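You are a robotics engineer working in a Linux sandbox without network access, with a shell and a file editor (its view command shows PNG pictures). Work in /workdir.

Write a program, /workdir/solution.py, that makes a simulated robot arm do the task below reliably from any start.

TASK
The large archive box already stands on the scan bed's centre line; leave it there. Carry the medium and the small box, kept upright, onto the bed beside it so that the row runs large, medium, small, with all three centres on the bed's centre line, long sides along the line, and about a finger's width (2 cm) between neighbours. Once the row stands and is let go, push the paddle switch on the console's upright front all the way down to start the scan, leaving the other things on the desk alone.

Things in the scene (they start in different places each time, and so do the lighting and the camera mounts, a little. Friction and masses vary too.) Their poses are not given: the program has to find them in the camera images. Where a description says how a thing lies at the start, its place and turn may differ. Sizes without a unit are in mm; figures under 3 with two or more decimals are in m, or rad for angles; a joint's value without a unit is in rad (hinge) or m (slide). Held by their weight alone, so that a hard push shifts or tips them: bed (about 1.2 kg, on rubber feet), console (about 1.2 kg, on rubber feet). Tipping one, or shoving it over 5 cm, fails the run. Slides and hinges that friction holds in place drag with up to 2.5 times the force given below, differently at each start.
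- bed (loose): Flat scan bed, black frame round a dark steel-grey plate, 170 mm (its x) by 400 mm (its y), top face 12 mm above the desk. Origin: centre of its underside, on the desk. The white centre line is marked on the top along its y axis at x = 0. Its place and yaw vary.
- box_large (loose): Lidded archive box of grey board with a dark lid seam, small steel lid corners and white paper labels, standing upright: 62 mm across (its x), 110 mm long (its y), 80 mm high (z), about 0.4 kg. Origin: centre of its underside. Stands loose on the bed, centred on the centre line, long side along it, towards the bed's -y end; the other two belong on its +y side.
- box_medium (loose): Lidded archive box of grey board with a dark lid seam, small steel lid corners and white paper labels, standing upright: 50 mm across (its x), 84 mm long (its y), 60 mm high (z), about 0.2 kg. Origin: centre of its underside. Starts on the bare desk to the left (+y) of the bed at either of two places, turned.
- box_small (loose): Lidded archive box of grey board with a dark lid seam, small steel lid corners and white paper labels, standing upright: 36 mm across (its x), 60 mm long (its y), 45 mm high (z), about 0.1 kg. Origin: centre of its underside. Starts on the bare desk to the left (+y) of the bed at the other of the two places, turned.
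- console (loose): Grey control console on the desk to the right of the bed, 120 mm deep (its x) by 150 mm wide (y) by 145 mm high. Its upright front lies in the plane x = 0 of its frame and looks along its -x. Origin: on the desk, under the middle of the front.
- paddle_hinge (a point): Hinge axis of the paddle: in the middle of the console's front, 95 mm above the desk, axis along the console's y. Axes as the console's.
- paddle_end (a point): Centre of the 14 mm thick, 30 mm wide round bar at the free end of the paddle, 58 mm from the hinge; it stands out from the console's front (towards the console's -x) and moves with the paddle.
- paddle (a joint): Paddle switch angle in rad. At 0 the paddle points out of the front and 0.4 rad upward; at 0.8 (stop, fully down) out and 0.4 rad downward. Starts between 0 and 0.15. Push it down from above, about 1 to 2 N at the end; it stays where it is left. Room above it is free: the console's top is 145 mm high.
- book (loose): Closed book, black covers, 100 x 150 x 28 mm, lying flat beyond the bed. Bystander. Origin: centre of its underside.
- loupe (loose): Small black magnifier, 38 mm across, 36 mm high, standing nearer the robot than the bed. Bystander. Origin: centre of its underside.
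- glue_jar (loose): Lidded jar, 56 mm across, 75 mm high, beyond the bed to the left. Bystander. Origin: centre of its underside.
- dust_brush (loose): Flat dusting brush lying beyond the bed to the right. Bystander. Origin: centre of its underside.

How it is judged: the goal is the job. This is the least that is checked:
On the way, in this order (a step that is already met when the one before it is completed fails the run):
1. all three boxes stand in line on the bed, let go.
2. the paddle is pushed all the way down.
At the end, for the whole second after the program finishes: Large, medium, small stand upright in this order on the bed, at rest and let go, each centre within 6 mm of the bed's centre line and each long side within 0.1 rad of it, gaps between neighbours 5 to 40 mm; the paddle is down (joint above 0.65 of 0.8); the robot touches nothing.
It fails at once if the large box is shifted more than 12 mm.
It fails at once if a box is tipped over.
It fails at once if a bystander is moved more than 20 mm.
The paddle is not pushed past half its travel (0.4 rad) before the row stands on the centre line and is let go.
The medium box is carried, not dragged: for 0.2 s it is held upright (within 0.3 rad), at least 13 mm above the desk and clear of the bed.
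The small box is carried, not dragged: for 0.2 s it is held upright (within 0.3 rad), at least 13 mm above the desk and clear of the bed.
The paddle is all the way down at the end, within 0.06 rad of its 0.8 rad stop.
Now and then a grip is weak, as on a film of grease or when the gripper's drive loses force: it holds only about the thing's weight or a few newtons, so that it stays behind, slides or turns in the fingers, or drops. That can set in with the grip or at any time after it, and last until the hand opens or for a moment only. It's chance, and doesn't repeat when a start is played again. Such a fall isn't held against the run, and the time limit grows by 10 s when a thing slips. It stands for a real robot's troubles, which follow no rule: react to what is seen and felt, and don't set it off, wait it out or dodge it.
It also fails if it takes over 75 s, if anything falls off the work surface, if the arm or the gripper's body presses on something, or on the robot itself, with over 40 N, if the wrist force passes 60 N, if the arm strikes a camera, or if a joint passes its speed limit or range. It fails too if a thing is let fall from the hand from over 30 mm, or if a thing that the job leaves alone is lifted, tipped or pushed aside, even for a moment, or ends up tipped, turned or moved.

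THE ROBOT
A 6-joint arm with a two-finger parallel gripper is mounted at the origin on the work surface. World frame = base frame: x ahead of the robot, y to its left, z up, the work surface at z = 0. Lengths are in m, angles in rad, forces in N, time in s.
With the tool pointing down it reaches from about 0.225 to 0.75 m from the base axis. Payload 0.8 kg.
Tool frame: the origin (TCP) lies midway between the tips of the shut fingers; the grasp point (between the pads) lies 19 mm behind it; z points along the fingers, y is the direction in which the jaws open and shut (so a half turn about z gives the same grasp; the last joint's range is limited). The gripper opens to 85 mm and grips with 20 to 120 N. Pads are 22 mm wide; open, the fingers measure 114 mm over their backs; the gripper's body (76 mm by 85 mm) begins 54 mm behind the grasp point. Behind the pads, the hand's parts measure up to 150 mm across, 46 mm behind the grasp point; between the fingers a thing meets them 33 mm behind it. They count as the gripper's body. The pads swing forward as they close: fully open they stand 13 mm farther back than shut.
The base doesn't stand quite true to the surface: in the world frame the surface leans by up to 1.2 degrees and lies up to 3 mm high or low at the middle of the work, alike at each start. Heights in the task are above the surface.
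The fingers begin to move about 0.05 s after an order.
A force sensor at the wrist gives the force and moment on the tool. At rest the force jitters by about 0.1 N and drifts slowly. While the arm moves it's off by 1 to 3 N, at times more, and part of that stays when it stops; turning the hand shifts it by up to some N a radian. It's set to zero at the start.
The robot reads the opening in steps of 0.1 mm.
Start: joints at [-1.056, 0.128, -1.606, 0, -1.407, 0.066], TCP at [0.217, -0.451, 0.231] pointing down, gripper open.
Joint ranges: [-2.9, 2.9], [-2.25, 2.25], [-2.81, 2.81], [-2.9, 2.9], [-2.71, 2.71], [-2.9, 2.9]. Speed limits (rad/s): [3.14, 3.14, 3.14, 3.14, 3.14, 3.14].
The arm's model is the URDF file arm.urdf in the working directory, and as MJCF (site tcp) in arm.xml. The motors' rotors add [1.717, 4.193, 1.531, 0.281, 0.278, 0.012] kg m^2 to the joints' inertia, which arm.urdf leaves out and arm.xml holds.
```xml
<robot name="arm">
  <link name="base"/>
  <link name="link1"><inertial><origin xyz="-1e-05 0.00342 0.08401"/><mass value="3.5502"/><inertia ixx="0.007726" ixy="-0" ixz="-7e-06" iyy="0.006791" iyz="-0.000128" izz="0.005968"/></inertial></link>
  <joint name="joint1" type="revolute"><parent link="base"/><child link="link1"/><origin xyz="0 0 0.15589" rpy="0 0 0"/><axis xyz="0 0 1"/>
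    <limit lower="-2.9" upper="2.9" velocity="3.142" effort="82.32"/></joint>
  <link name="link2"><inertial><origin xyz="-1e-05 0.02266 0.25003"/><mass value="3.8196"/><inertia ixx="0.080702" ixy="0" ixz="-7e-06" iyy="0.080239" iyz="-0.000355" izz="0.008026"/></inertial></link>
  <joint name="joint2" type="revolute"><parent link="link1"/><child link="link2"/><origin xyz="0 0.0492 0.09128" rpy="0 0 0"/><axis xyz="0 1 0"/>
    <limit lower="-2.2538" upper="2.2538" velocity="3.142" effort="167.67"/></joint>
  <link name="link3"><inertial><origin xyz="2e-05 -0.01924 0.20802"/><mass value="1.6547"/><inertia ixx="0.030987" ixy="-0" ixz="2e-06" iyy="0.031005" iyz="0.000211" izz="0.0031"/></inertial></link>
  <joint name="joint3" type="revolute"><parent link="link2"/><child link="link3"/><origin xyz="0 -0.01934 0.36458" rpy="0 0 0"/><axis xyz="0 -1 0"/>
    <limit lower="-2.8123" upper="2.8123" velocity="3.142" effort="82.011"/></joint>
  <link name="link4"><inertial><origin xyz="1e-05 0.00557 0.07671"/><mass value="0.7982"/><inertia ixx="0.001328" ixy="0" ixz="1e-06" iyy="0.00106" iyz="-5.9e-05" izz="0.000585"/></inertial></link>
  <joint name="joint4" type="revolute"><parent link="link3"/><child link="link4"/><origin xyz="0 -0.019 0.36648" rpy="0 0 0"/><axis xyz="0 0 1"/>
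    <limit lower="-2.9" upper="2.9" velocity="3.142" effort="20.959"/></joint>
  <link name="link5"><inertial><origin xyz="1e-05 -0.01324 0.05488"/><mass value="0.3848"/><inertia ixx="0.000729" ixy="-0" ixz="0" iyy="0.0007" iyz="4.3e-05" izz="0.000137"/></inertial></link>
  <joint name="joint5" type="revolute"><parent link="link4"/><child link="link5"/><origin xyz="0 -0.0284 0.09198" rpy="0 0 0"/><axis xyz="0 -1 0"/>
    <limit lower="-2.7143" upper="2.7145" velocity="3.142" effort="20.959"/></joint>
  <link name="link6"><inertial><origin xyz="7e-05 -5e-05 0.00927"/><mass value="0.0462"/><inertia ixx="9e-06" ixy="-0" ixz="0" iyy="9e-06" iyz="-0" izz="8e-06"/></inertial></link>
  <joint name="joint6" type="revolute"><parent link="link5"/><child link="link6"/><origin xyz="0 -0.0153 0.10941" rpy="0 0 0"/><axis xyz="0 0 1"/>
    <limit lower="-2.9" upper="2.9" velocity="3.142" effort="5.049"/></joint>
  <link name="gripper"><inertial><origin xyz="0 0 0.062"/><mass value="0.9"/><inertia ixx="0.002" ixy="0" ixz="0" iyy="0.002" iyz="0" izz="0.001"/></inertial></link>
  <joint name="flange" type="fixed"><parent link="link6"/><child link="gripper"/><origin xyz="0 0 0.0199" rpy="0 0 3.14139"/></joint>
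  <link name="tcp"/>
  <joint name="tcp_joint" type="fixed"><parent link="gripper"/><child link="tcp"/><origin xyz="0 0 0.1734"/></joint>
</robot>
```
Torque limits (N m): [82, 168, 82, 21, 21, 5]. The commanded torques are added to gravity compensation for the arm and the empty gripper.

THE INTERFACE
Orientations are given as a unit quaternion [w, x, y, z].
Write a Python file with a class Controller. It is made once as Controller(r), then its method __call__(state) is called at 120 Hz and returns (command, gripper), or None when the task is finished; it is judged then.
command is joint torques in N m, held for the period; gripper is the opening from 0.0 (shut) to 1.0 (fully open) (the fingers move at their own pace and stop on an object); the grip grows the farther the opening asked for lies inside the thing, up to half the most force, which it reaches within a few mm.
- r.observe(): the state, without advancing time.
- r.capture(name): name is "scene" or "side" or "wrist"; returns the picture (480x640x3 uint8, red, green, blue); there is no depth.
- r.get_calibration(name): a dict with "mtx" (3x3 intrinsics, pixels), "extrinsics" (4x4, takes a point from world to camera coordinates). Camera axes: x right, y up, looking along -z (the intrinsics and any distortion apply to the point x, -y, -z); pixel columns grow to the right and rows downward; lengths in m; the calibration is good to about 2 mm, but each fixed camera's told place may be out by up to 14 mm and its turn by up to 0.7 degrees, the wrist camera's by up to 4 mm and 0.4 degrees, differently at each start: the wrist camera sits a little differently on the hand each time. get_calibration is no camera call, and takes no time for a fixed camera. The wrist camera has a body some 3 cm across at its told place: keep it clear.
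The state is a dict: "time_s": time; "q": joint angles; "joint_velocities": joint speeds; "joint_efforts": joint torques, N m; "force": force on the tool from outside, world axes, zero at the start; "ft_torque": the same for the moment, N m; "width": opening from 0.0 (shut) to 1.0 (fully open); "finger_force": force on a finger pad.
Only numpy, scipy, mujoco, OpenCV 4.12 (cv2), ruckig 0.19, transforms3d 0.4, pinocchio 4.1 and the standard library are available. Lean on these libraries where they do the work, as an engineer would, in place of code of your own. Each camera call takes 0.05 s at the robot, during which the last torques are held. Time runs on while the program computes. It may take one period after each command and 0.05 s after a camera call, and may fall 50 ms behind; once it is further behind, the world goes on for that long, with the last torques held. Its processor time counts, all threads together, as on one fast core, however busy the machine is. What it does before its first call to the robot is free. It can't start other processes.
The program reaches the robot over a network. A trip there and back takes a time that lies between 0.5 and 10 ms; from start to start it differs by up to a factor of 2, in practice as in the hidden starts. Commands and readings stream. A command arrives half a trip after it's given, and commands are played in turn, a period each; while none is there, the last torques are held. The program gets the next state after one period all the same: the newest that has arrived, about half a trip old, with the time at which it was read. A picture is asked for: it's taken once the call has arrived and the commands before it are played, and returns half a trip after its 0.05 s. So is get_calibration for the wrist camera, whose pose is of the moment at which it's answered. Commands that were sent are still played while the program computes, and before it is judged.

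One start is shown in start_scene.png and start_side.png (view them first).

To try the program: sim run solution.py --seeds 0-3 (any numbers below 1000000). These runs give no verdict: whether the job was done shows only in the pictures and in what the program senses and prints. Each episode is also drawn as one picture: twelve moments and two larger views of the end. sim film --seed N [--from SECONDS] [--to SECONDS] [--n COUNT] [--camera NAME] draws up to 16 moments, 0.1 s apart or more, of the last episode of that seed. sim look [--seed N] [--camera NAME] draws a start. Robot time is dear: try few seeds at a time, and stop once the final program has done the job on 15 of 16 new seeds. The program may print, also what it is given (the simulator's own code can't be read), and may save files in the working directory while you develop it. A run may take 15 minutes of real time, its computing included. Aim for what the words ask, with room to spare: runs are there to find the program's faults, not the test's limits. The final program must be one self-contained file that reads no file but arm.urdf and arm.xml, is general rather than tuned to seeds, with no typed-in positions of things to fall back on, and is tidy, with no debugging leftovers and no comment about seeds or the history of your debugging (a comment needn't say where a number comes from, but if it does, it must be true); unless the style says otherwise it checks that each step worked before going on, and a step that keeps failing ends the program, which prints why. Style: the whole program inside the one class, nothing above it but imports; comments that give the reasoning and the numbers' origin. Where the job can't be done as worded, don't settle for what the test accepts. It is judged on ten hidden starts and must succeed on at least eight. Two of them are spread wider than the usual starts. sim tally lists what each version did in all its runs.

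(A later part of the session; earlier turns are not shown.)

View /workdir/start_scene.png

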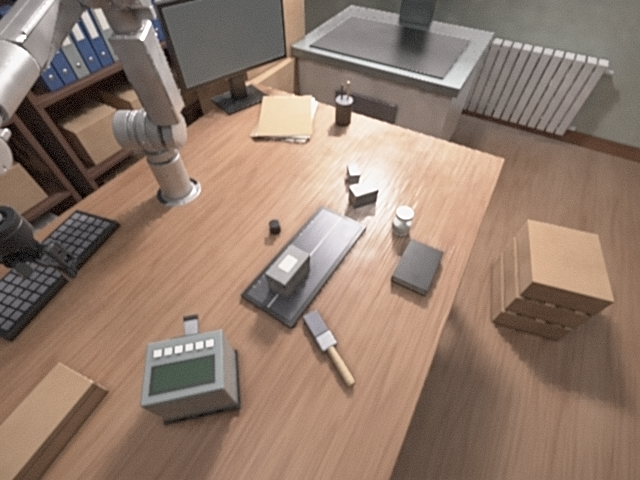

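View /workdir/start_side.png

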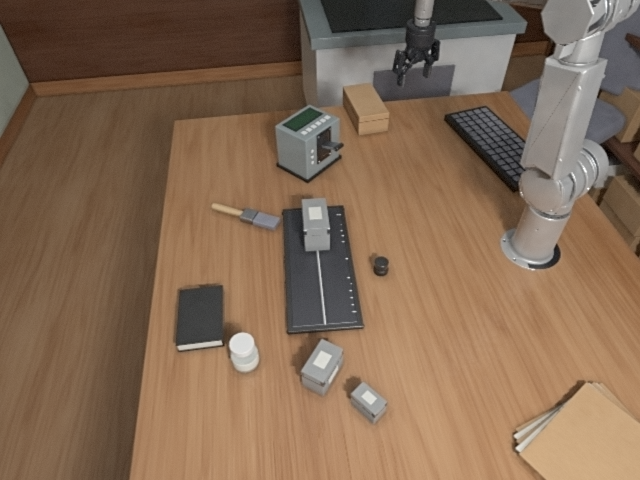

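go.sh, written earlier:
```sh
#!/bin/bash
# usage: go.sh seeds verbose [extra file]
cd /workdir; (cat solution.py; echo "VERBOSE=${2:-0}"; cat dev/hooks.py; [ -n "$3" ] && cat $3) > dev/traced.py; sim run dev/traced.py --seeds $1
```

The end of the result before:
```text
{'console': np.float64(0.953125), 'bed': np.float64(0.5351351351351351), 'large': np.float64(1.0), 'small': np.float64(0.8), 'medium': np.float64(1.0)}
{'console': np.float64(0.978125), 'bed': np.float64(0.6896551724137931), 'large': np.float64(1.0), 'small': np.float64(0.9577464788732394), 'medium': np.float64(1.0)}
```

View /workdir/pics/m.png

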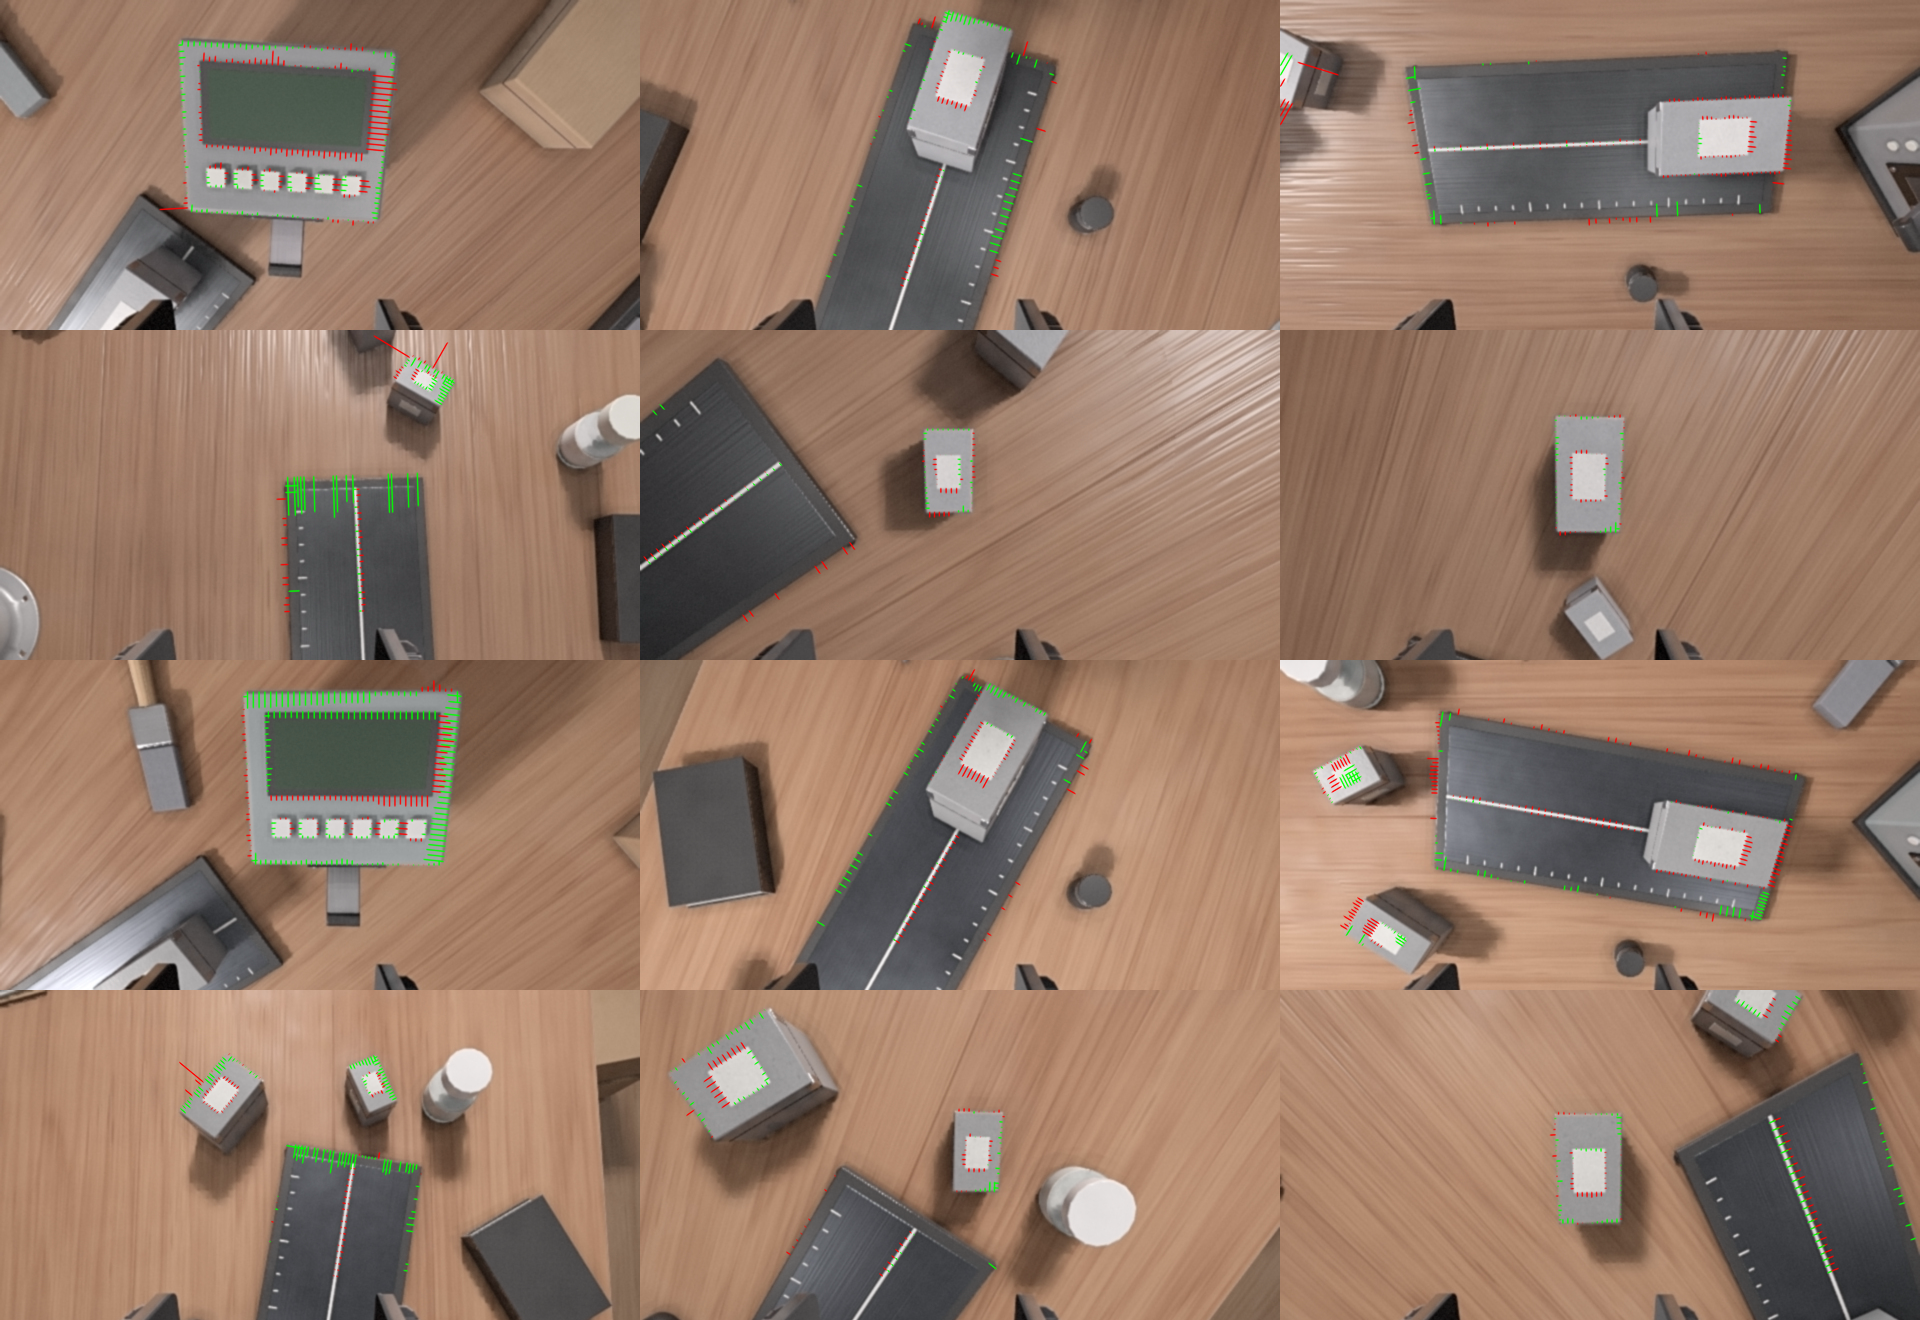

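```bash
cd /workdir; cat > dev/t5.py <<'E'
import sys; sys.path.insert(0,'dev')
from show import *; from itertools import product; import glob,copy,time
from scipy.optimize import least_squares
runs=[]
for fn in sorted(glob.glob('data/run_*')):
    s,D=load(fn[9:-4]); S=[x for x in D['shots'] if x[0].wrist][:7]; s.pose=copy.deepcopy(S[-1][1][0]); V=[x[0] for x in S]
    s.pose['bed']=S[3][1][0]['bed'].copy(); s.pose['console'][2]=0; s.mount=np.zeros(6); s.desk=np.zeros(6)
    sights=[(v,'console') for v in V[:2]]+list(product(V[2:],('bed',*s.ROW)))
    s.fit(sights,dict.fromkeys(s.pose,s.FLAT)|{'console':(.05,.05,.002,0,0,.5)},(10,5,2),True)
    M=[m for m in (s.match(v,n,3) for v,n in sights) if m]
    print([(m.expected,len(m.points)) for m in M if m.name=='bed'])
    for m in M:
        E=s.edges[m.name]; sh=np.array([E[np.abs(E[:,:3]-p).sum(1).argmin(),6] for p in m.points]); k=(sh!=0)|(m.name in s.ROW)
        m.points,m.pixels,m.normals=m.points[k],m.pixels[k],m.normals[k]
    for v,_,t in S: v.q=D['log'][np.abs(D['log'][:,0]-t).argmin(),1:7]
    print('told-vs-fk',[round(np.abs(v.E@s.hand_frame(v.q)@D['cih']-np.eye(4)).max(),4) for v in V])
    runs.append((s,M,V))
import mujoco
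gm=mujoco.MjModel.from_xml_path('arm.xml'); gd=mujoco.MjData(gm)
for s,M,V in runs:
    for v in V: gd.qpos[:]=v.q; mujoco.mj_forward(gm,gd); v.g=gd.qfrc_bias.copy(); v.H=s.hand_frame(v.q)
names=['console','bed','large','medium','small']
x0=np.r_[runs[1][0].desk[2:5],np.zeros(17),np.concatenate([np.r_[s.mount,np.concatenate([s.pose[n][[0,1,5]] for n in names])] for s,_,_ in runs])]
def f(x,mask):
    g=x[3:20]*mask; o=[]; Dk=runs[0][0].frame([0,0,*x[:3],0])
    for i,(s,M,V) in enumerate(runs):
        y=x[20+21*i:41+21*i]; F={n:Dk@s.frame([*y[6+3*j:8+3*j],.012*(n=='large'),0,0,y[8+3*j]]) for j,n in enumerate(names)}
        C={id(v):s.frame(y[:6])@v.E@v.H@np.linalg.inv(s.hand_frame(v.q+g[8:14]-np.r_[0,g[14]*v.g[1],g[15]*v.g[2],0,g[16]*v.g[4],0]*.01)) for v in V}
        for m in M:
            u=s.project(np.eye(3),C[id(m.view)]@F[m.name],m.points); r=(u*u).sum(1,keepdims=True); a,b=u.T
            u=u*(1+g[4]*r+g[5]*r*r)+np.c_[2*g[6]*a*b+g[7]*(r[:,0]+2*a*a),g[6]*(r[:,0]+2*b*b)+2*g[7]*a*b]
            u=u*(1+g[0]+np.array([0,g[1]]))*m.view.K[0,0]+m.view.K[:2,2]+100*g[2:4]; o.append(((u-m.pixels)*m.normals).sum(1))
    return np.r_[np.concatenate(o),x[3:20]*3]
for lab,idx in (('none',[]),('k1',[4]),('f,k1',[0,4]),('f c k1',[0,2,3,4]),('lens',range(8)),('joints',range(8,14)),('sag',range(14,17)),('all',range(17))):
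    mask=np.zeros(17); mask[list(idx)]=1; r=least_squares(f,x0,args=(mask,),loss='cauchy',f_scale=.4,x_scale='jac',max_nfev=25)
    print(lab,'cost %.1f med %.3f'%(r.cost,np.median(np.abs(r.fun))),r.x[:3],r.x[3:20][mask>0],'mount z',r.x[22::21])
E
OMP_NUM_THREADS=1 python dev/t5.py
```

```text
[(np.int64(128), 88), (np.int64(227), 115), (np.int64(127), 61), (np.int64(73), 53)]
told-vs-fk [np.float64(0.0), np.float64(0.0), np.float64(0.0), np.float64(0.0), np.float64(0.0), np.float64(0.0), np.float64(0.0)]
[(np.int64(133), 89), (np.int64(231), 165), (np.int64(116), 75)]
told-vs-fk [np.float64(0.0), np.float64(0.0), np.float64(0.0), np.float64(0.0), np.float64(0.0), np.float64(0.0), np.float64(0.0)]
[(np.int64(136), 87), (np.int64(223), 153), (np.int64(118), 86), (np.int64(33), 24), (np.int64(70), 62)]
told-vs-fk [np.float64(0.0), np.float64(0.0), np.float64(0.0), np.float64(0.0), np.float64(0.0), np.float64(0.0), np.float64(0.0)]
none cost 136.4 med 0.231 [ 0.0105 -0.0086  0.0107] [] mount z [0.0049 0.0061 0.006 ]
k1 cost 132.9 med 0.228 [ 0.0113 -0.0088  0.0121] [0.0045] mount z [0.0057 0.0065 0.0069]
f,k1 cost 127.9 med 0.221 [ 0.0115 -0.0089  0.0129] [0.0112 0.0043] mount z [0.0082 0.0089 0.0095]
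f c k1 cost 126.5 med 0.221 [ 0.0114 -0.0091  0.0127] [ 0.0079 -0.0077 -0.0161  0.0059] mount z [0.0068 0.0082 0.0083]
lens cost 122.9 med 0.218 [ 0.0125 -0.0088  0.0144] [ 0.0053 -0.0016 -0.0415 -0.0058  0.0187 -0.0114  0.001  -0.0039] mount z [0.007  0.0083 0.0088]
joints cost 126.9 med 0.234 [ 0.0098 -0.008   0.0091] [ 0.0007 -0.0103 -0.0092  0.0002  0.0038  0.0001] mount z [0.0039 0.0047 0.0048]
sag cost 122.5 med 0.218 [ 0.0088 -0.008   0.0092] [-0.0193 -0.0078  0.3166] mount z [0.001  0.0021 0.003 ]
all cost 109.4 med 0.199 [ 0.0021 -0.0075  0.0138] [ 0.0024 -0.0007  0.0325  0.0047  0.0244 -0.0209  0.0013 -0.0007 -0.      0.015  -0.0221  0.0013  0.008  -0.001  -0.0347 -0.1942  0.8267] mount z [0.0002 0.0017 0.0034]
```

```bash
cd /workdir; python - <<'E'
import sys; sys.path.insert(0,'dev'); from ed import edit
edit('''            eligible[shade == 0] = np.diff(self.warmth(profile[shade == 0]), axis=1)[:, 1:] > 0.008
''','''            warmth = np.pad(self.warmth(profile), ((0, 0), (3, 3)), "edge")
            eligible = (shade[:, None] != 0) | (warmth[:, 8:] - warmth[:, :-8] > 0.05)  # 2 px either side
''')
E
python dev/t4.py 46_-3 60_2 59_-15; dev/go.sh 141 0; dev/go.sh 139 0; dev/go.sh 126 0
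```

```text
{'console': np.float64(0.9625), 'bed': np.float64(0.8203266787658802), 'large': np.float64(1.0), 'small': np.float64(0.8), 'medium': np.float64(1.0)}
{'console': np.float64(0.884375), 'bed': np.float64(0.92894280762565), 'large': np.float64(1.0), 'small': np.float64(1.0), 'medium': np.float64(1.0)}
{'console': np.float64(0.821875), 'bed': np.float64(0.8622129436325678), 'large': np.float64(1.0), 'small': np.float64(1.0), 'medium': np.float64(1.0)}
seed 141: ran (42.83 s, 1.27 s of it while the program computed)
  peaks (forces smoothed over 0.04 s; joint_speed as a share of its limit): {'wrist_N': 7.36, 'joint_speed': 0.62}
  printed:
    10.51 fit {'console': 0.68, 'bed': 0.8, 'large': 1.0, 'small': 1.0, 'medium': 1.0} 1.44s 
    mount [-0.0005  0.0004 -0.0003 -0.0076  0.0008  0.0041] desk [ 0.0038 -0.0057  0.0043] console [ 0.5312 -0.3332 -0.0027  0.      0.     -0.7203] large on bed [ 0.0004 -0.1013  0.012 ]
    10.93 grip medium (array([0.  , 0.  , 0.02]), 0.07) [ 0.4394  0.2497  0.      0.      0.     -0.3966]
    13.29 width 0.049095960187353634 ff 62.66378045082092
    17.07 watch n 18 min share 1.00 cpu 0.030 first [-0.0001 -0.0017 -0.0217  0.0031  0.     -0.0029] dev [0.     0.0003 0.0001 0.003  0.     0.    ]
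    18.99 after medium [-0.  -0.1] 0.001
    20.34 grip small (array([0.   , 0.   , 0.017]), 0.046) [ 0.6432  0.292   0.      0.      0.     -0.753 ]
    22.55 width 0.03471861826697892 ff 64.07638192176819
    25.57 watch n 14 min share 1.00 cpu 0.031 first [-0.0001 -0.0029 -0.0204 -0.0262 -0.001   0.0013] dev [0.     0.0004 0.0002 0.0087 0.     0.    ]
    27.40 after small [-0.  -0.1] 0.001
    28.98 fit {'large': 1.0, 'medium': 1.0, 'small': 1.0, 'bed': 0.66} 0.09s 
    28.98 ROW medium [0.  0.2] 0.003 small [-0.2  0.1] 0.004 large [   0.2 -101.6   12. ]
    Stopped: the paddle's stop was not felt at the height where it should be
    saved 63_0 41.53
seed 141 drawn, picture: /workdir/pics/film_16_141.png
1 run
seed 139: ran (38.89 s, 1.33 s of it while the program computed)
  peaks (forces smoothed over 0.04 s; joint_speed as a share of its limit): {'wrist_N': 9.92, 'joint_speed': 0.62}
  printed:
    10.74 fit {'console': 0.87, 'bed': 0.89, 'large': 1.0, 'small': 1.0, 'medium': 1.0} 1.04s 
    mount [-0.0029  0.0008  0.0031 -0.0019  0.0053  0.0028] desk [ 0.0072 -0.0083  0.0077] console [ 0.455  -0.414  -0.0006  0.      0.     -0.8881] large on bed [ 0.0006 -0.1262  0.012 ]
    11.02 grip medium (array([0.   , 0.   , 0.028]), 0.060000000000000005) [ 0.633   0.2701  0.      0.      0.     -0.3579]
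    13.17 width 0.048776463700234196 ff 66.28654360771179
    17.12 watch n 20 min share 1.00 cpu 0.020 first [-0.0003 -0.0029 -0.0292 -0.0227 -0.0033 -0.0025] dev [0.     0.0001 0.     0.0009 0.     0.    ]
    18.94 after medium [-0.3  0.1] -0.003
    20.50 grip small (array([0.   , 0.   , 0.009]), 0.055999999999999994) [ 0.4913  0.3363  0.      0.      0.     -0.5857]
    22.87 width 0.03503811475409836 ff 62.022621631622314
    26.52 watch n 18 min share 1.00 cpu 0.037 first [-0.0005 -0.0034 -0.0099 -0.0372 -0.002   0.0016] dev [0.     0.0003 0.0002 0.0073 0.     0.    ]
    28.45 after small [-0.2  0. ] -0.001
    30.05 fit {'large': 1.0, 'medium': 1.0, 'small': 1.0, 'bed': 0.91} 0.10s 
    30.05 ROW medium [-0.2 -0.2] -0.007 small [0.2 0.8] -0.003 large [  -0.2 -126.4   12. ]
    35.58 paddle low point [-56.9984   0.1305  80.3212] nominal z 79.4; Fz there 5.450470479355361
    saved 49_-5 37.51
seed 139 drawn, picture: /workdir/pics/film_17_139.png
1 run
seed 126: ran (38.22 s, 1.49 s of it while the program computed)
  peaks (forces smoothed over 0.04 s; joint_speed as a share of its limit): {'wrist_N': 10.26, 'joint_speed': 0.62}
  printed:
    10.94 fit {'console': 0.99, 'bed': 0.83, 'large': 1.0, 'small': 0.93, 'medium': 0.99} 0.93s 
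    mount [-0.0037 -0.0017  0.005  -0.0006  0.0053  0.0013] desk [ 0.0111 -0.0078  0.013 ] console [ 0.4975 -0.3464 -0.0004  0.      0.     -0.7449] large on bed [-0.0002 -0.1247  0.012 ]
    11.24 grip medium (array([0.  , 0.  , 0.02]), 0.07) [ 0.4778  0.3224  0.      0.      0.     -0.6079]
    13.54 width 0.04898946135831382 ff 64.31506991386414
    17.22 watch n 18 min share 0.96 cpu 0.019 first [ 0.0002 -0.0034 -0.0213 -0.0273 -0.002   0.0015] dev [0.     0.0004 0.0003 0.0059 0.     0.    ]
    19.13 after medium [-0.1  0.5] -0.001
    20.38 grip small (array([0.   , 0.   , 0.009]), 0.055999999999999994) [ 0.6674  0.1666  0.      0.      0.     -0.3697]
    22.72 width 0.03503811475409836 ff 62.88872838020325
    25.69 watch n 13 min share 1.00 cpu 0.023 first [ 0.0002 -0.0035 -0.0096 -0.0288 -0.0015  0.0041] dev [0.     0.0006 0.0004 0.0075 0.     0.    ]
    27.62 after small [-0.1 -0.2] 0.0
    29.15 fit {'large': 1.0, 'medium': 1.0, 'small': 1.0, 'bed': 0.88} 0.10s 
    29.15 ROW medium [-0.4  1.2] -0.001 small [-0.4  0.5] 0.008 large [  -0.6 -125.6   12. ]
    34.91 paddle low point [-56.3707  -0.0404  78.3825] nominal z 79.4; Fz there 5.017492202094402
    saved 54_2 36.84
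seed 126 drawn, picture: /workdir/pics/film_18_126.png
1 run
```

```bash
cd /workdir; python -c "
import sys; sys.path.insert(0,'dev')
from show import *
s,D=load('63_0'); curves(D,28); L=D['log']; i=np.where(L[:,40]<1)[0][0]; k=i+L[i:,44].argmin(); print(s.local(s.pose['console'],s.local(s.desk,L[k,-3:])),L[k,-3:])
ims=[]
for tag in ('63_0','49_-5','54_2'):
  s,D=load(tag); ims+=[chart(s,m) for m in D['maps']]; H=[x for x in D['shots'] if x[0].in_hand]; ims.append(draw(s,H[0 if tag=='49_-5' else 18]))
s,D=load('63_0'); S=[x for x in D['shots'] if x[0].wrist]; ims+=[draw(s,[S[i][0],S[6][1],0]) for i in (0,1,2)]
sheet(ims)"
```

View /workdir/pics/m.png

View /workdir/pics/p.png

```text
[-0.0585 -0.      0.0843] [ 0.4876 -0.2941  0.0849]
```

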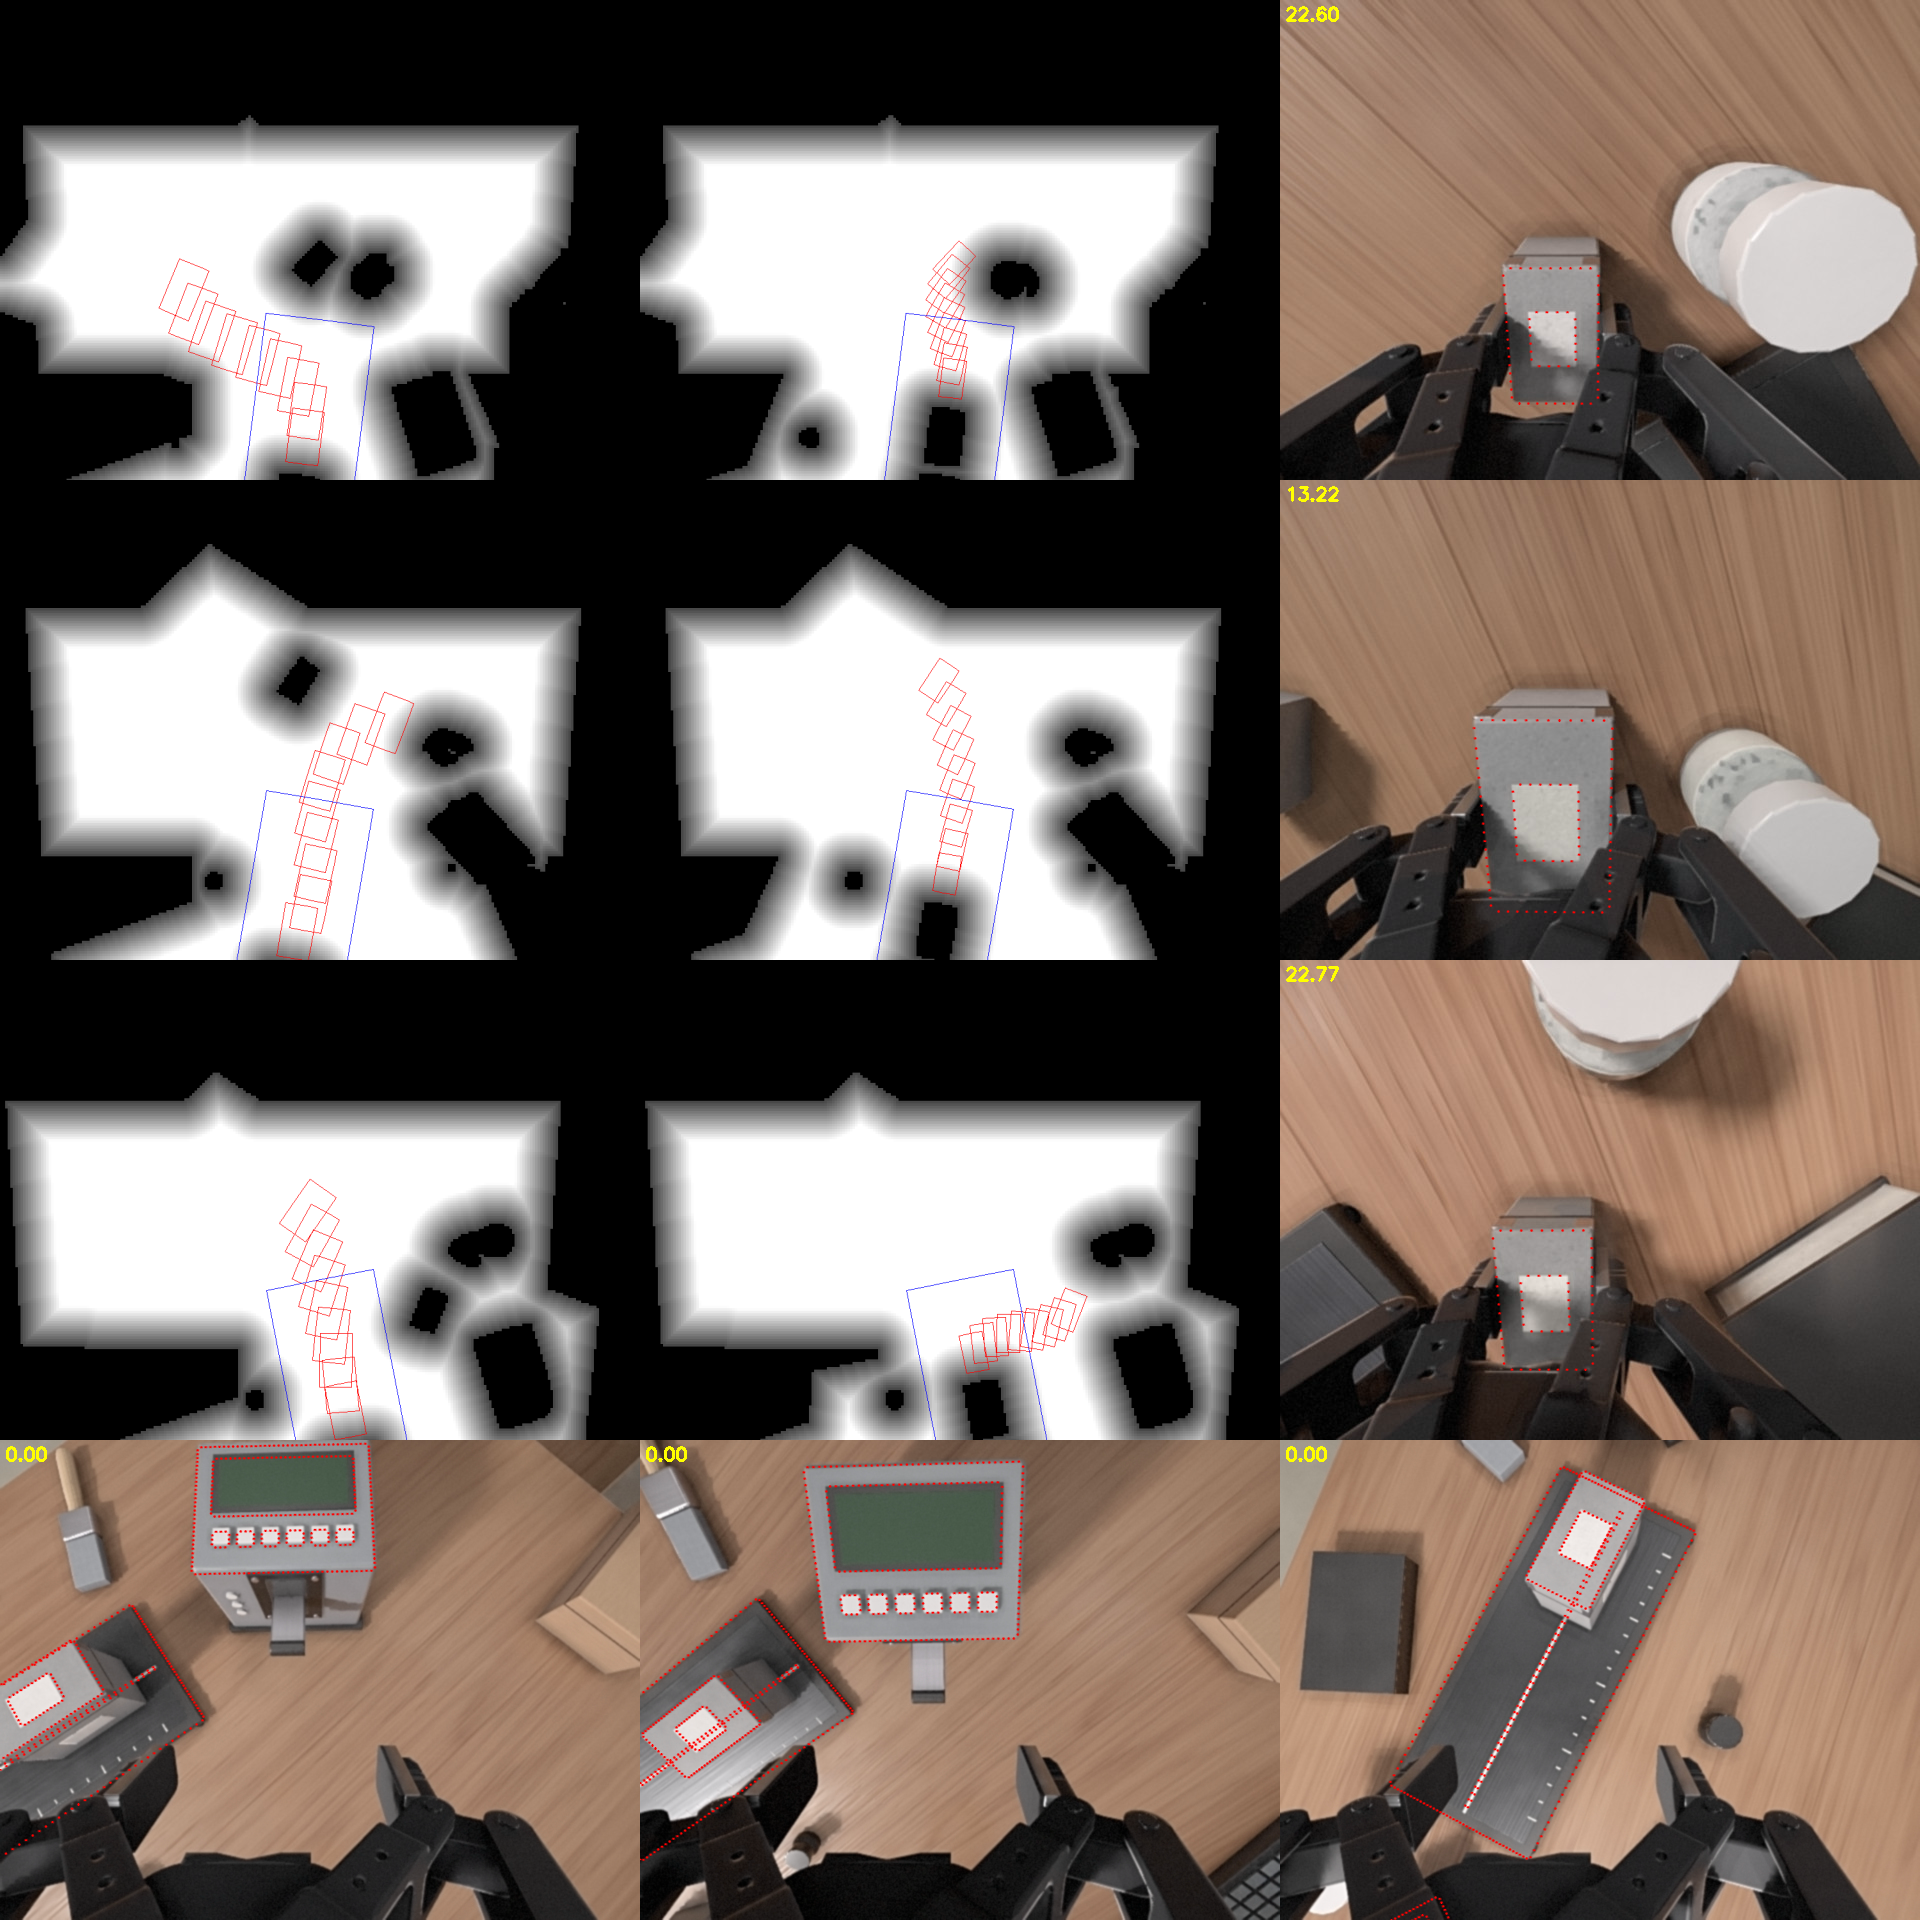

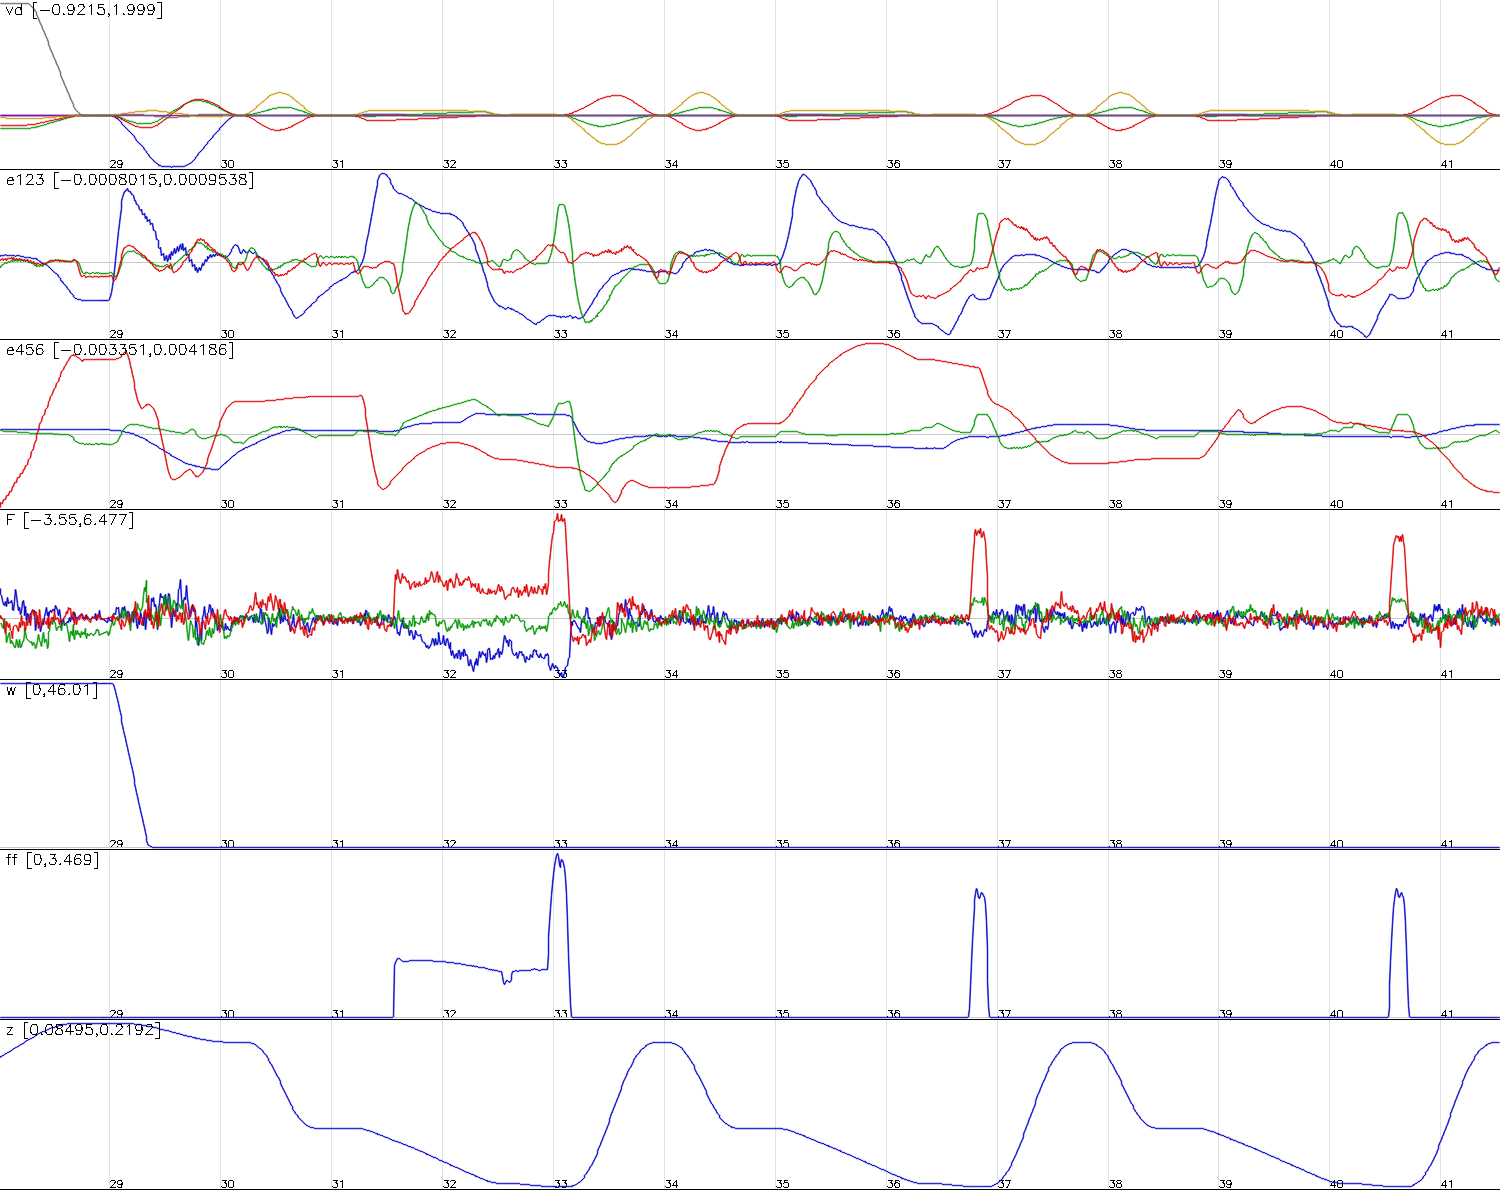

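```bash
cd /workdir; cat > dev/t6.py <<'E'
import sys; sys.path.insert(0,'dev')
from show import *; from itertools import product; import glob,copy,time
def ev(prep=lambda s:0,reaches=(10,5,2),cz=.002,extra=False):
  out=[]
  for fn in sorted(glob.glob('data/run_*')):
    s,D=load(fn[9:-4]); S=[x for x in D['shots'] if x[0].wrist][:7]; V=[x[0] for x in S]
    s.pose={'console':S[1][1][0]['console'],'bed':S[3][1][0]['bed'],'large':S[3][1][0]['large'],'small':S[5][1][0]['small'],'medium':S[6][1][0]['medium']}; s.pose=copy.deepcopy(s.pose)
    for n,p in s.pose.items(): p[2:5]=.012*(n=='large'),0,0
    s.mount=np.zeros(6); s.desk=np.zeros(6); prep(s); s.edges={n:s.sample_edges(m) for n,m in s.marks.items()}
    sights=[(v,'console') for v in V[:2]]+list(product(V[0 if extra else 2:],('bed',*s.ROW)))
    t=time.time(); o=s.fit(sights,dict.fromkeys(s.pose,s.FLAT)|{'console':(.05,.05,cz,0,0,.5)},reaches,True); t=time.time()-t
    L=D['log']; i=np.where(L[:,40]<1)[0][0]; k=i+L[i:,44].argmin(); p=s.local(s.pose['console'],s.local(s.desk,L[k,-3:]))
    out.append([p[2]*1000-79.4,(s.desk[2]-.5*s.desk[4])*1000,s.desk[3]*1000,s.desk[4]*1000,s.mount[2]*1000,s.pose['console'][2]*1000,*[100*x for x in o.values()],t])
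  np.set_printoptions(precision=1); print(np.array(out)); print('sd',np.std(out,0)[:5])
if __name__=='__main__': exec(sys.argv[1])
E
export OMP_NUM_THREADS=1; python dev/t6.py 'ev()'
python - <<'E'
import sys; sys.path.insert(0,'dev'); from ed import edit
edit('''        def residuals(change, matches):
            # A Cauchy loss with a 0.5 px scale on the edges; the priors stay quadratic.
            error = np.concatenate([np.zeros(0), *errors(change, matches)]) / 0.5
''','''        def residuals(change, matches, scale):
            # A Cauchy loss on the edges, which tightens with the reach; the priors stay quadratic.
            error = np.concatenate([np.zeros(0), *errors(change, matches)]) / scale
''','args=(matches,)','args=(matches, reach / 3)',
'''        visible = ((shade != 0) | ~wall_shows) & (pixels''','''        # The same goes for the console's buttons, whose walls are as white as their tops.
        flush = (shade != 0) & (points[:, 2] <= self.SIZE[name][2])
        visible = (flush | ~wall_shows) & (pixels''')
E
python dev/t6.py 'ev(); ev(reaches=(12,6,3,2)); ev(reaches=(12,6,3,2),extra=True); ev(reaches=(12,6,3,2),extra=True,cz=0)'
```

```text
[[ -1.9   7.3  -9.7  12.7   7.   -2.9  95.6  84.3 100.   80.  100.    0.5]
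 [  1.1   3.2  -8.4   7.4   3.   -0.6  85.9  89.2 100.  100.  100.    0.7]
 [ -1.1   4.8  -7.6  12.9   5.2  -0.4  98.4  83.6 100.   95.   98.7   1. ]
 [ -0.5   3.2  -7.6  17.5   4.4   1.2  81.6  86.2 100.  100.  100.    0.5]
 [  0.2   2.5  -9.2  13.1   4.   -0.   88.4  92.4 100.  100.  100.    1.2]
 [  4.1   2.1  -5.8   4.8   0.1  -2.4  68.8  81.8 100.  100.  100.    1.9]]
sd [1.9 1.8 1.3 4.2 2.1]
[[ -2.    7.   -8.8  12.2   6.6  -2.1  96.1  82.4 100.   80.  100.    0.9]
 [ -0.4   3.8  -8.5   6.7   3.6   0.3  98.4  89.  100.  100.  100.    1. ]
 [ -0.9   4.5  -7.2   9.9   5.1  -0.1  99.6  85.1 100.   96.7 100.    0.8]
 [ -0.3   3.2  -7.4  15.    4.6   1.1  79.6  87.  100.  100.  100.    0.7]
 [ -0.4   3.   -8.   12.2   4.6   0.4  93.5  93.8 100.  100.  100.    1.2]
 [  4.2   1.9  -5.4   5.6   0.   -2.2  67.3  82.7 100.  100.  100.    1.2]]
sd [1.9 1.6 1.1 3.3 2. ]
[[ -2.1   7.2  -9.1  11.9   6.9  -2.3  94.1  82.8 100.   80.  100.    1.1]
 [ -0.2   3.5  -8.6   6.9   3.3   0.3  98.4  89.4 100.  100.  100.    0.7]
 [ -0.9   4.5  -7.    9.8   5.1   0.   99.6  84.4 100.   98.3 100.    1.1]
 [ -0.3   3.1  -7.5  15.1   4.4   1.1  80.7  87.2 100.  100.  100.    1.1]
 [ -0.4   2.9  -7.9  12.5   4.5   0.6  91.1  93.8 100.   98.6 100.    1.4]
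 [  3.9   2.   -5.4   5.5   0.2  -2.1  68.1  83.5 100.  100.  100.    1.4]]
sd [1.9 1.7 1.2 3.3 2.1]
[[ -1.3   4.8  -8.2  15.4   4.4  -0.8  99.2  81.8  91.7  86.  100.    1. ]
 [ -0.    3.1  -8.4   7.2   3.    0.6  95.7  88.7 100.  100.  100.    1.3]
 [ -0.8   4.   -6.4  10.8   4.8   0.5  98.   85.6  92.   98.3  98.7   0.8]
 [ -0.4   3.7  -9.   12.2   4.3  -0.   80.7  84.6  80.9 100.  100.    0.7]
 [ -0.3   2.6  -7.9  13.3   4.2   0.7  87.9  93.5  97.4 100.  100.    0.9]
 [  3.7   2.1  -5.2   7.1   0.1  -1.8  68.9  84.2  83.9 100.  100.    0.8]]
sd [1.6 0.9 1.3 3.  1.6]
[[ -1.5   4.5  -7.   15.8   4.2   0.   99.6  83.7  91.7  88.  100.    0.6]
 [  0.    3.4  -9.2   6.6   3.2   0.   97.2  88.9 100.  100.  100.    0.7]
 [ -0.6   4.1  -7.2  10.9   4.8   0.   98.4  86.1  92.   98.3  98.7   0.5]
 [ -0.4   3.8  -8.9  13.8   4.6   0.   80.7  85.7  80.9 100.  100.    0.6]
 [ -0.1   2.8  -9.   13.9   4.2   0.   87.9  92.9  97.4  98.6 100.    1.1]
 [  2.6   2.1  -2.6   5.8   0.6   0.   69.3  84.2  83.9 100.  100.    0.9]]
sd [1.3 0.8 2.3 3.8 1.4]
```

```bash
cd /workdir; cat > dev/t7.py <<'E'
import sys; sys.path.insert(0,'dev')
from show import *; from itertools import product; import glob,copy
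for fn in sorted(glob.glob('data/run_*')):
    s,D=load(fn[9:-4]); S=[x for x in D['shots'] if x[0].wrist][:7]; V=[x[0] for x in S]; P=S[6][1][0]; print(fn,s.mount)
    for n,idx in (('console',(0,1)),('large',(0,1,2,3))):
      for i in idx:
        s.pose=copy.deepcopy(P); o=s.fit([(V[i],n)],{n:(.02,.02,.02,.03,.03,.1)},(6,3,2))[n]; top=lambda p:s.point(p,(0.04*(n=='console'),0,s.SIZE[n][2]))
        L=D['log']; k=np.searchsorted(L[:,0],S[i][2])
        print('  ',n,i,'%.2f'%o,(1000*(top(s.pose[n])-top(P[n]))).round(1),(1000*(s.pose[n]-P[n])[3:]).round(0),L[k-1,1:7].round(2),np.abs(L[k+1,1:7]-L[k-2,1:7]).max().round(4))
E
python dev/t7.py
```

```text
data/run_46_-3.pkl [ 0.0005 -0.0004  0.0075  0.0034 -0.0044  0.0084]
   console 0 0.93 [ 1.1 -0.5 -1.4] [-0. -8.  1.] [-0.45 -0.48 -2.2  -0.2  -1.01  0.46] 0.0
   console 1 0.87 [ 0.1  0.3 -0.9] [-1. -6.  1.] [-0.62  0.17 -1.49 -0.   -1.48  0.22] 0.0
   large 0 1.00 [ 0.8  7.1 -7.3] [-0.  4. -1.] [-0.45 -0.48 -2.2  -0.2  -1.01  0.46] 0.0
   large 1 0.00 [0. 0. 0.] [0. 0. 0.] [-0.62  0.17 -1.49 -0.   -1.48  0.22] 0.0
   large 2 1.00 [-0.1  0.6  0.2] [ 7. 12.  1.] [ 0.42 -0.08 -1.93 -0.36 -1.34  1.74] 0.0
   large 3 1.00 [ 0. -0.  1.] [ 5. 10.  1.] [ 0.08 -0.19 -1.86 -0.   -1.47  0.09] 0.0
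data/run_49_-5.pkl [-0.0029  0.0008  0.0031 -0.0019  0.0053  0.0028]
   console 0 0.95 [ 2.6 -2.2 -2.9] [ -1. -24.   5.] [-0.56 -0.28 -2.05 -0.15 -0.94  0.35] 0.0
   console 1 0.80 [ 0.5  0.7 -2.7] [-5. -5.  3.] [-0.67  0.36 -1.26 -0.   -1.52  0.17] 0.0
   large 0 0.00 [0. 0. 0.] [0. 0. 0.] [-0.56 -0.28 -2.05 -0.15 -0.94  0.35] 0.0
   large 1 0.00 [0. 0. 0.] [0. 0. 0.] [-0.67  0.36 -1.26 -0.   -1.52  0.17] 0.0
   large 2 1.00 [-0.   0.8  0.8] [-7.  6. -2.] [ 0.37 -0.08 -1.92 -0.36 -1.32  1.69] 0.0
   large 3 1.00 [0.1 0.9 1.8] [6. 1. 0.] [ 0.02 -0.11 -1.79 -0.   -1.46  0.03] 0.0
data/run_54_2.pkl [-0.0037 -0.0017  0.005  -0.0006  0.0053  0.0013]
   console 0 0.97 [ 0.9 -0.5 -1. ] [-7. -3. -2.] [-0.41 -0.26 -2.04 -0.18 -0.94  0.41] 0.0
   console 1 0.89 [ 0.3  0.9 -3.5] [ -3. -23.  -2.] [-0.54  0.37 -1.25 -0.   -1.52  0.2 ] 0.0
   large 0 1.00 [ 5.1  8.3 -9.7] [ 0. 10.  1.] [-0.41 -0.26 -2.04 -0.18 -0.94  0.41] 0.0
   large 1 0.00 [0. 0. 0.] [0. 0. 0.] [-0.54  0.37 -1.25 -0.   -1.52  0.2 ] 0.0
   large 2 1.00 [-0.2  0.9  0.9] [2. 3. 2.] [ 0.4   0.19 -1.64 -0.36 -1.35  1.72] 0.0
   large 3 1.00 [-0.1  0.1  1.2] [12.  0. -2.] [ 0.13  0.03 -1.65 -0.   -1.46  0.13] 0.0
data/run_59_-15.pkl [-0.0035  0.0023  0.0044  0.0026 -0.0021 -0.003 ]
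   console 0 1.00 [ 1.1 -0.3 -1.7] [ -4. -14.  -4.] [-0.73  0.02 -1.76  0.05 -0.91 -0.11] 0.0
   console 1 0.89 [ 0.3  1.  -3.7] [  8. -15.  -1.] [-0.7   0.65 -0.85  0.   -1.63 -0.06] 0.0
   large 0 1.00 [1.  4.1 1.3] [ -5.   3. -10.] [-0.73  0.02 -1.76  0.05 -0.91 -0.11] 0.0
   large 1 1.00 [0.4 2.2 3.5] [-5.  6. -7.] [-0.7   0.65 -0.85  0.   -1.63 -0.06] 0.0
   large 2 1.00 [-0.4  0.6  1.1] [ 3. -1. -2.] [ 0.09  0.17 -1.66 -0.36 -1.24  1.42] 0.0
   large 3 1.00 [0.1 1.1 2.5] [12.  7. -2.] [-0.18  0.2  -1.46  0.   -1.48 -0.18] 0.0
data/run_60_2.pkl [-0.0006  0.0013  0.004  -0.0016  0.0018  0.0032]
   console 0 1.00 [ 1.4 -1.2 -2.1] [ 5. -7.  3.] [-0.18 -0.15 -1.96 -0.28 -0.97  0.68] 0.0
   console 1 0.88 [ 0.   0.7 -3.9] [ 1. -8.  4.] [-0.39  0.44 -1.15 -0.   -1.55  0.36] 0.0
   large 0 0.50 [ 2.4  4.1 -4. ] [-1.  2. -1.] [-0.18 -0.15 -1.96 -0.28 -0.97  0.68] 0.0
   large 1 0.00 [0. 0. 0.] [0. 0. 0.] [-0.39  0.44 -1.15 -0.   -1.55  0.36] 0.0
   large 2 1.00 [0.  0.8 0.9] [5. 7. 1.] [ 0.42  0.33 -1.47 -0.36 -1.38  1.72] 0.0
   large 3 1.00 [-0.   0.1  0.6] [-3.  0.  0.] [ 0.17  0.25 -1.41 -0.   -1.48  0.17] 0.0
data/run_63_0.pkl [-0.0005  0.0004 -0.0003 -0.0076  0.0008  0.0041]
   console 0 1.00 [ 3.3 -2.5 -0.6] [ -6. -22.   0.] [-0.36 -0.25 -2.03 -0.2  -0.95  0.46] 0.0
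   console 1 0.89 [ 0.2  0.4 -0.9] [-8. -7.  1.] [-0.51  0.38 -1.24 -0.   -1.53  0.23] 0.0
   large 0 1.00 [ 1.2  3.2 -1.9] [ 5.  6. -3.] [-0.36 -0.25 -2.03 -0.2  -0.95  0.46] 0.0
   large 1 1.00 [ 0.8  5.3 -3.4] [-1.  1. -6.] [-0.51  0.38 -1.24 -0.   -1.53  0.23] 0.0
   large 2 1.00 [ 0.3 -0.2 -0.4] [-4. 13. -1.] [ 0.35  0.29 -1.52 -0.36 -1.35  1.66] 0.0
   large 3 1.00 [-0.   0.2  0.4] [ 2.  5. -1.] [ 0.09  0.24 -1.42 -0.   -1.48  0.09] 0.0
```

```bash
cd /workdir; export OMP_NUM_THREADS=1; sed -i "s/product(V\[2:\],/product(V,/; s/(10,5,2),True/(12,6,3),True/; s/s.match(v,n,3)/s.match(v,n,4)/; /told-vs/d; /m.expected/d; s/k=(sh!=0)|(m.name in s.ROW)/k=(sh!=0)|(m.name!='console')/; s/f_scale=.4/f_scale=.7/" dev/t5.py; python dev/t5.py
```

```text
none cost 767.2 med 0.303 [ 0.0096 -0.0102  0.0126] [] mount z [0.0016 0.0023 0.0034 0.0032 0.0044 0.0001]
k1 cost 742.9 med 0.295 [ 0.0109 -0.0104  0.015 ] [0.0077] mount z [0.0025 0.0033 0.0047 0.0038 0.0051 0.0012]
f,k1 cost 740.4 med 0.293 [ 0.0108 -0.0105  0.0149] [0.003  0.0078] mount z [0.0034 0.004  0.0056 0.0046 0.0061 0.0021]
f c k1 cost 736.4 med 0.291 [ 0.0108 -0.0107  0.0151] [ 0.0027 -0.0039 -0.0094  0.0083] mount z [0.003  0.0037 0.0053 0.0044 0.0057 0.0019]
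lens cost 715.5 med 0.286 [ 0.0108 -0.0108  0.0149] [-0.0003  0.0023 -0.0071  0.0143  0.0214 -0.0107  0.0043 -0.0006] mount z [0.0027 0.0037 0.0053 0.0046 0.0056 0.0019]
joints cost 736.2 med 0.292 [ 0.0098 -0.009   0.0125] [ 0.0001 -0.0033 -0.0037  0.0002  0.0001  0.0035] mount z [0.0021 0.0027 0.0036 0.0038 0.0047 0.0007]
sag cost 667.5 med 0.265 [ 0.0078 -0.01    0.0096] [-0.0217 -0.0158  0.3285] mount z [-0.0012 -0.0004  0.0012 -0.0004  0.0014 -0.002 ]
all cost 612.1 med 0.266 [ 0.0035 -0.0092  0.0155] [ 0.0018  0.0022  0.023  -0.0024  0.0079 -0.0048  0.0018  0.0005  0.0001  0.0201  0.0041  0.0012  0.0025  0.0094 -0.04   -0.0321  0.3299] mount z [-0.0016  0.0001  0.0017  0.0001  0.002  -0.0013]
```

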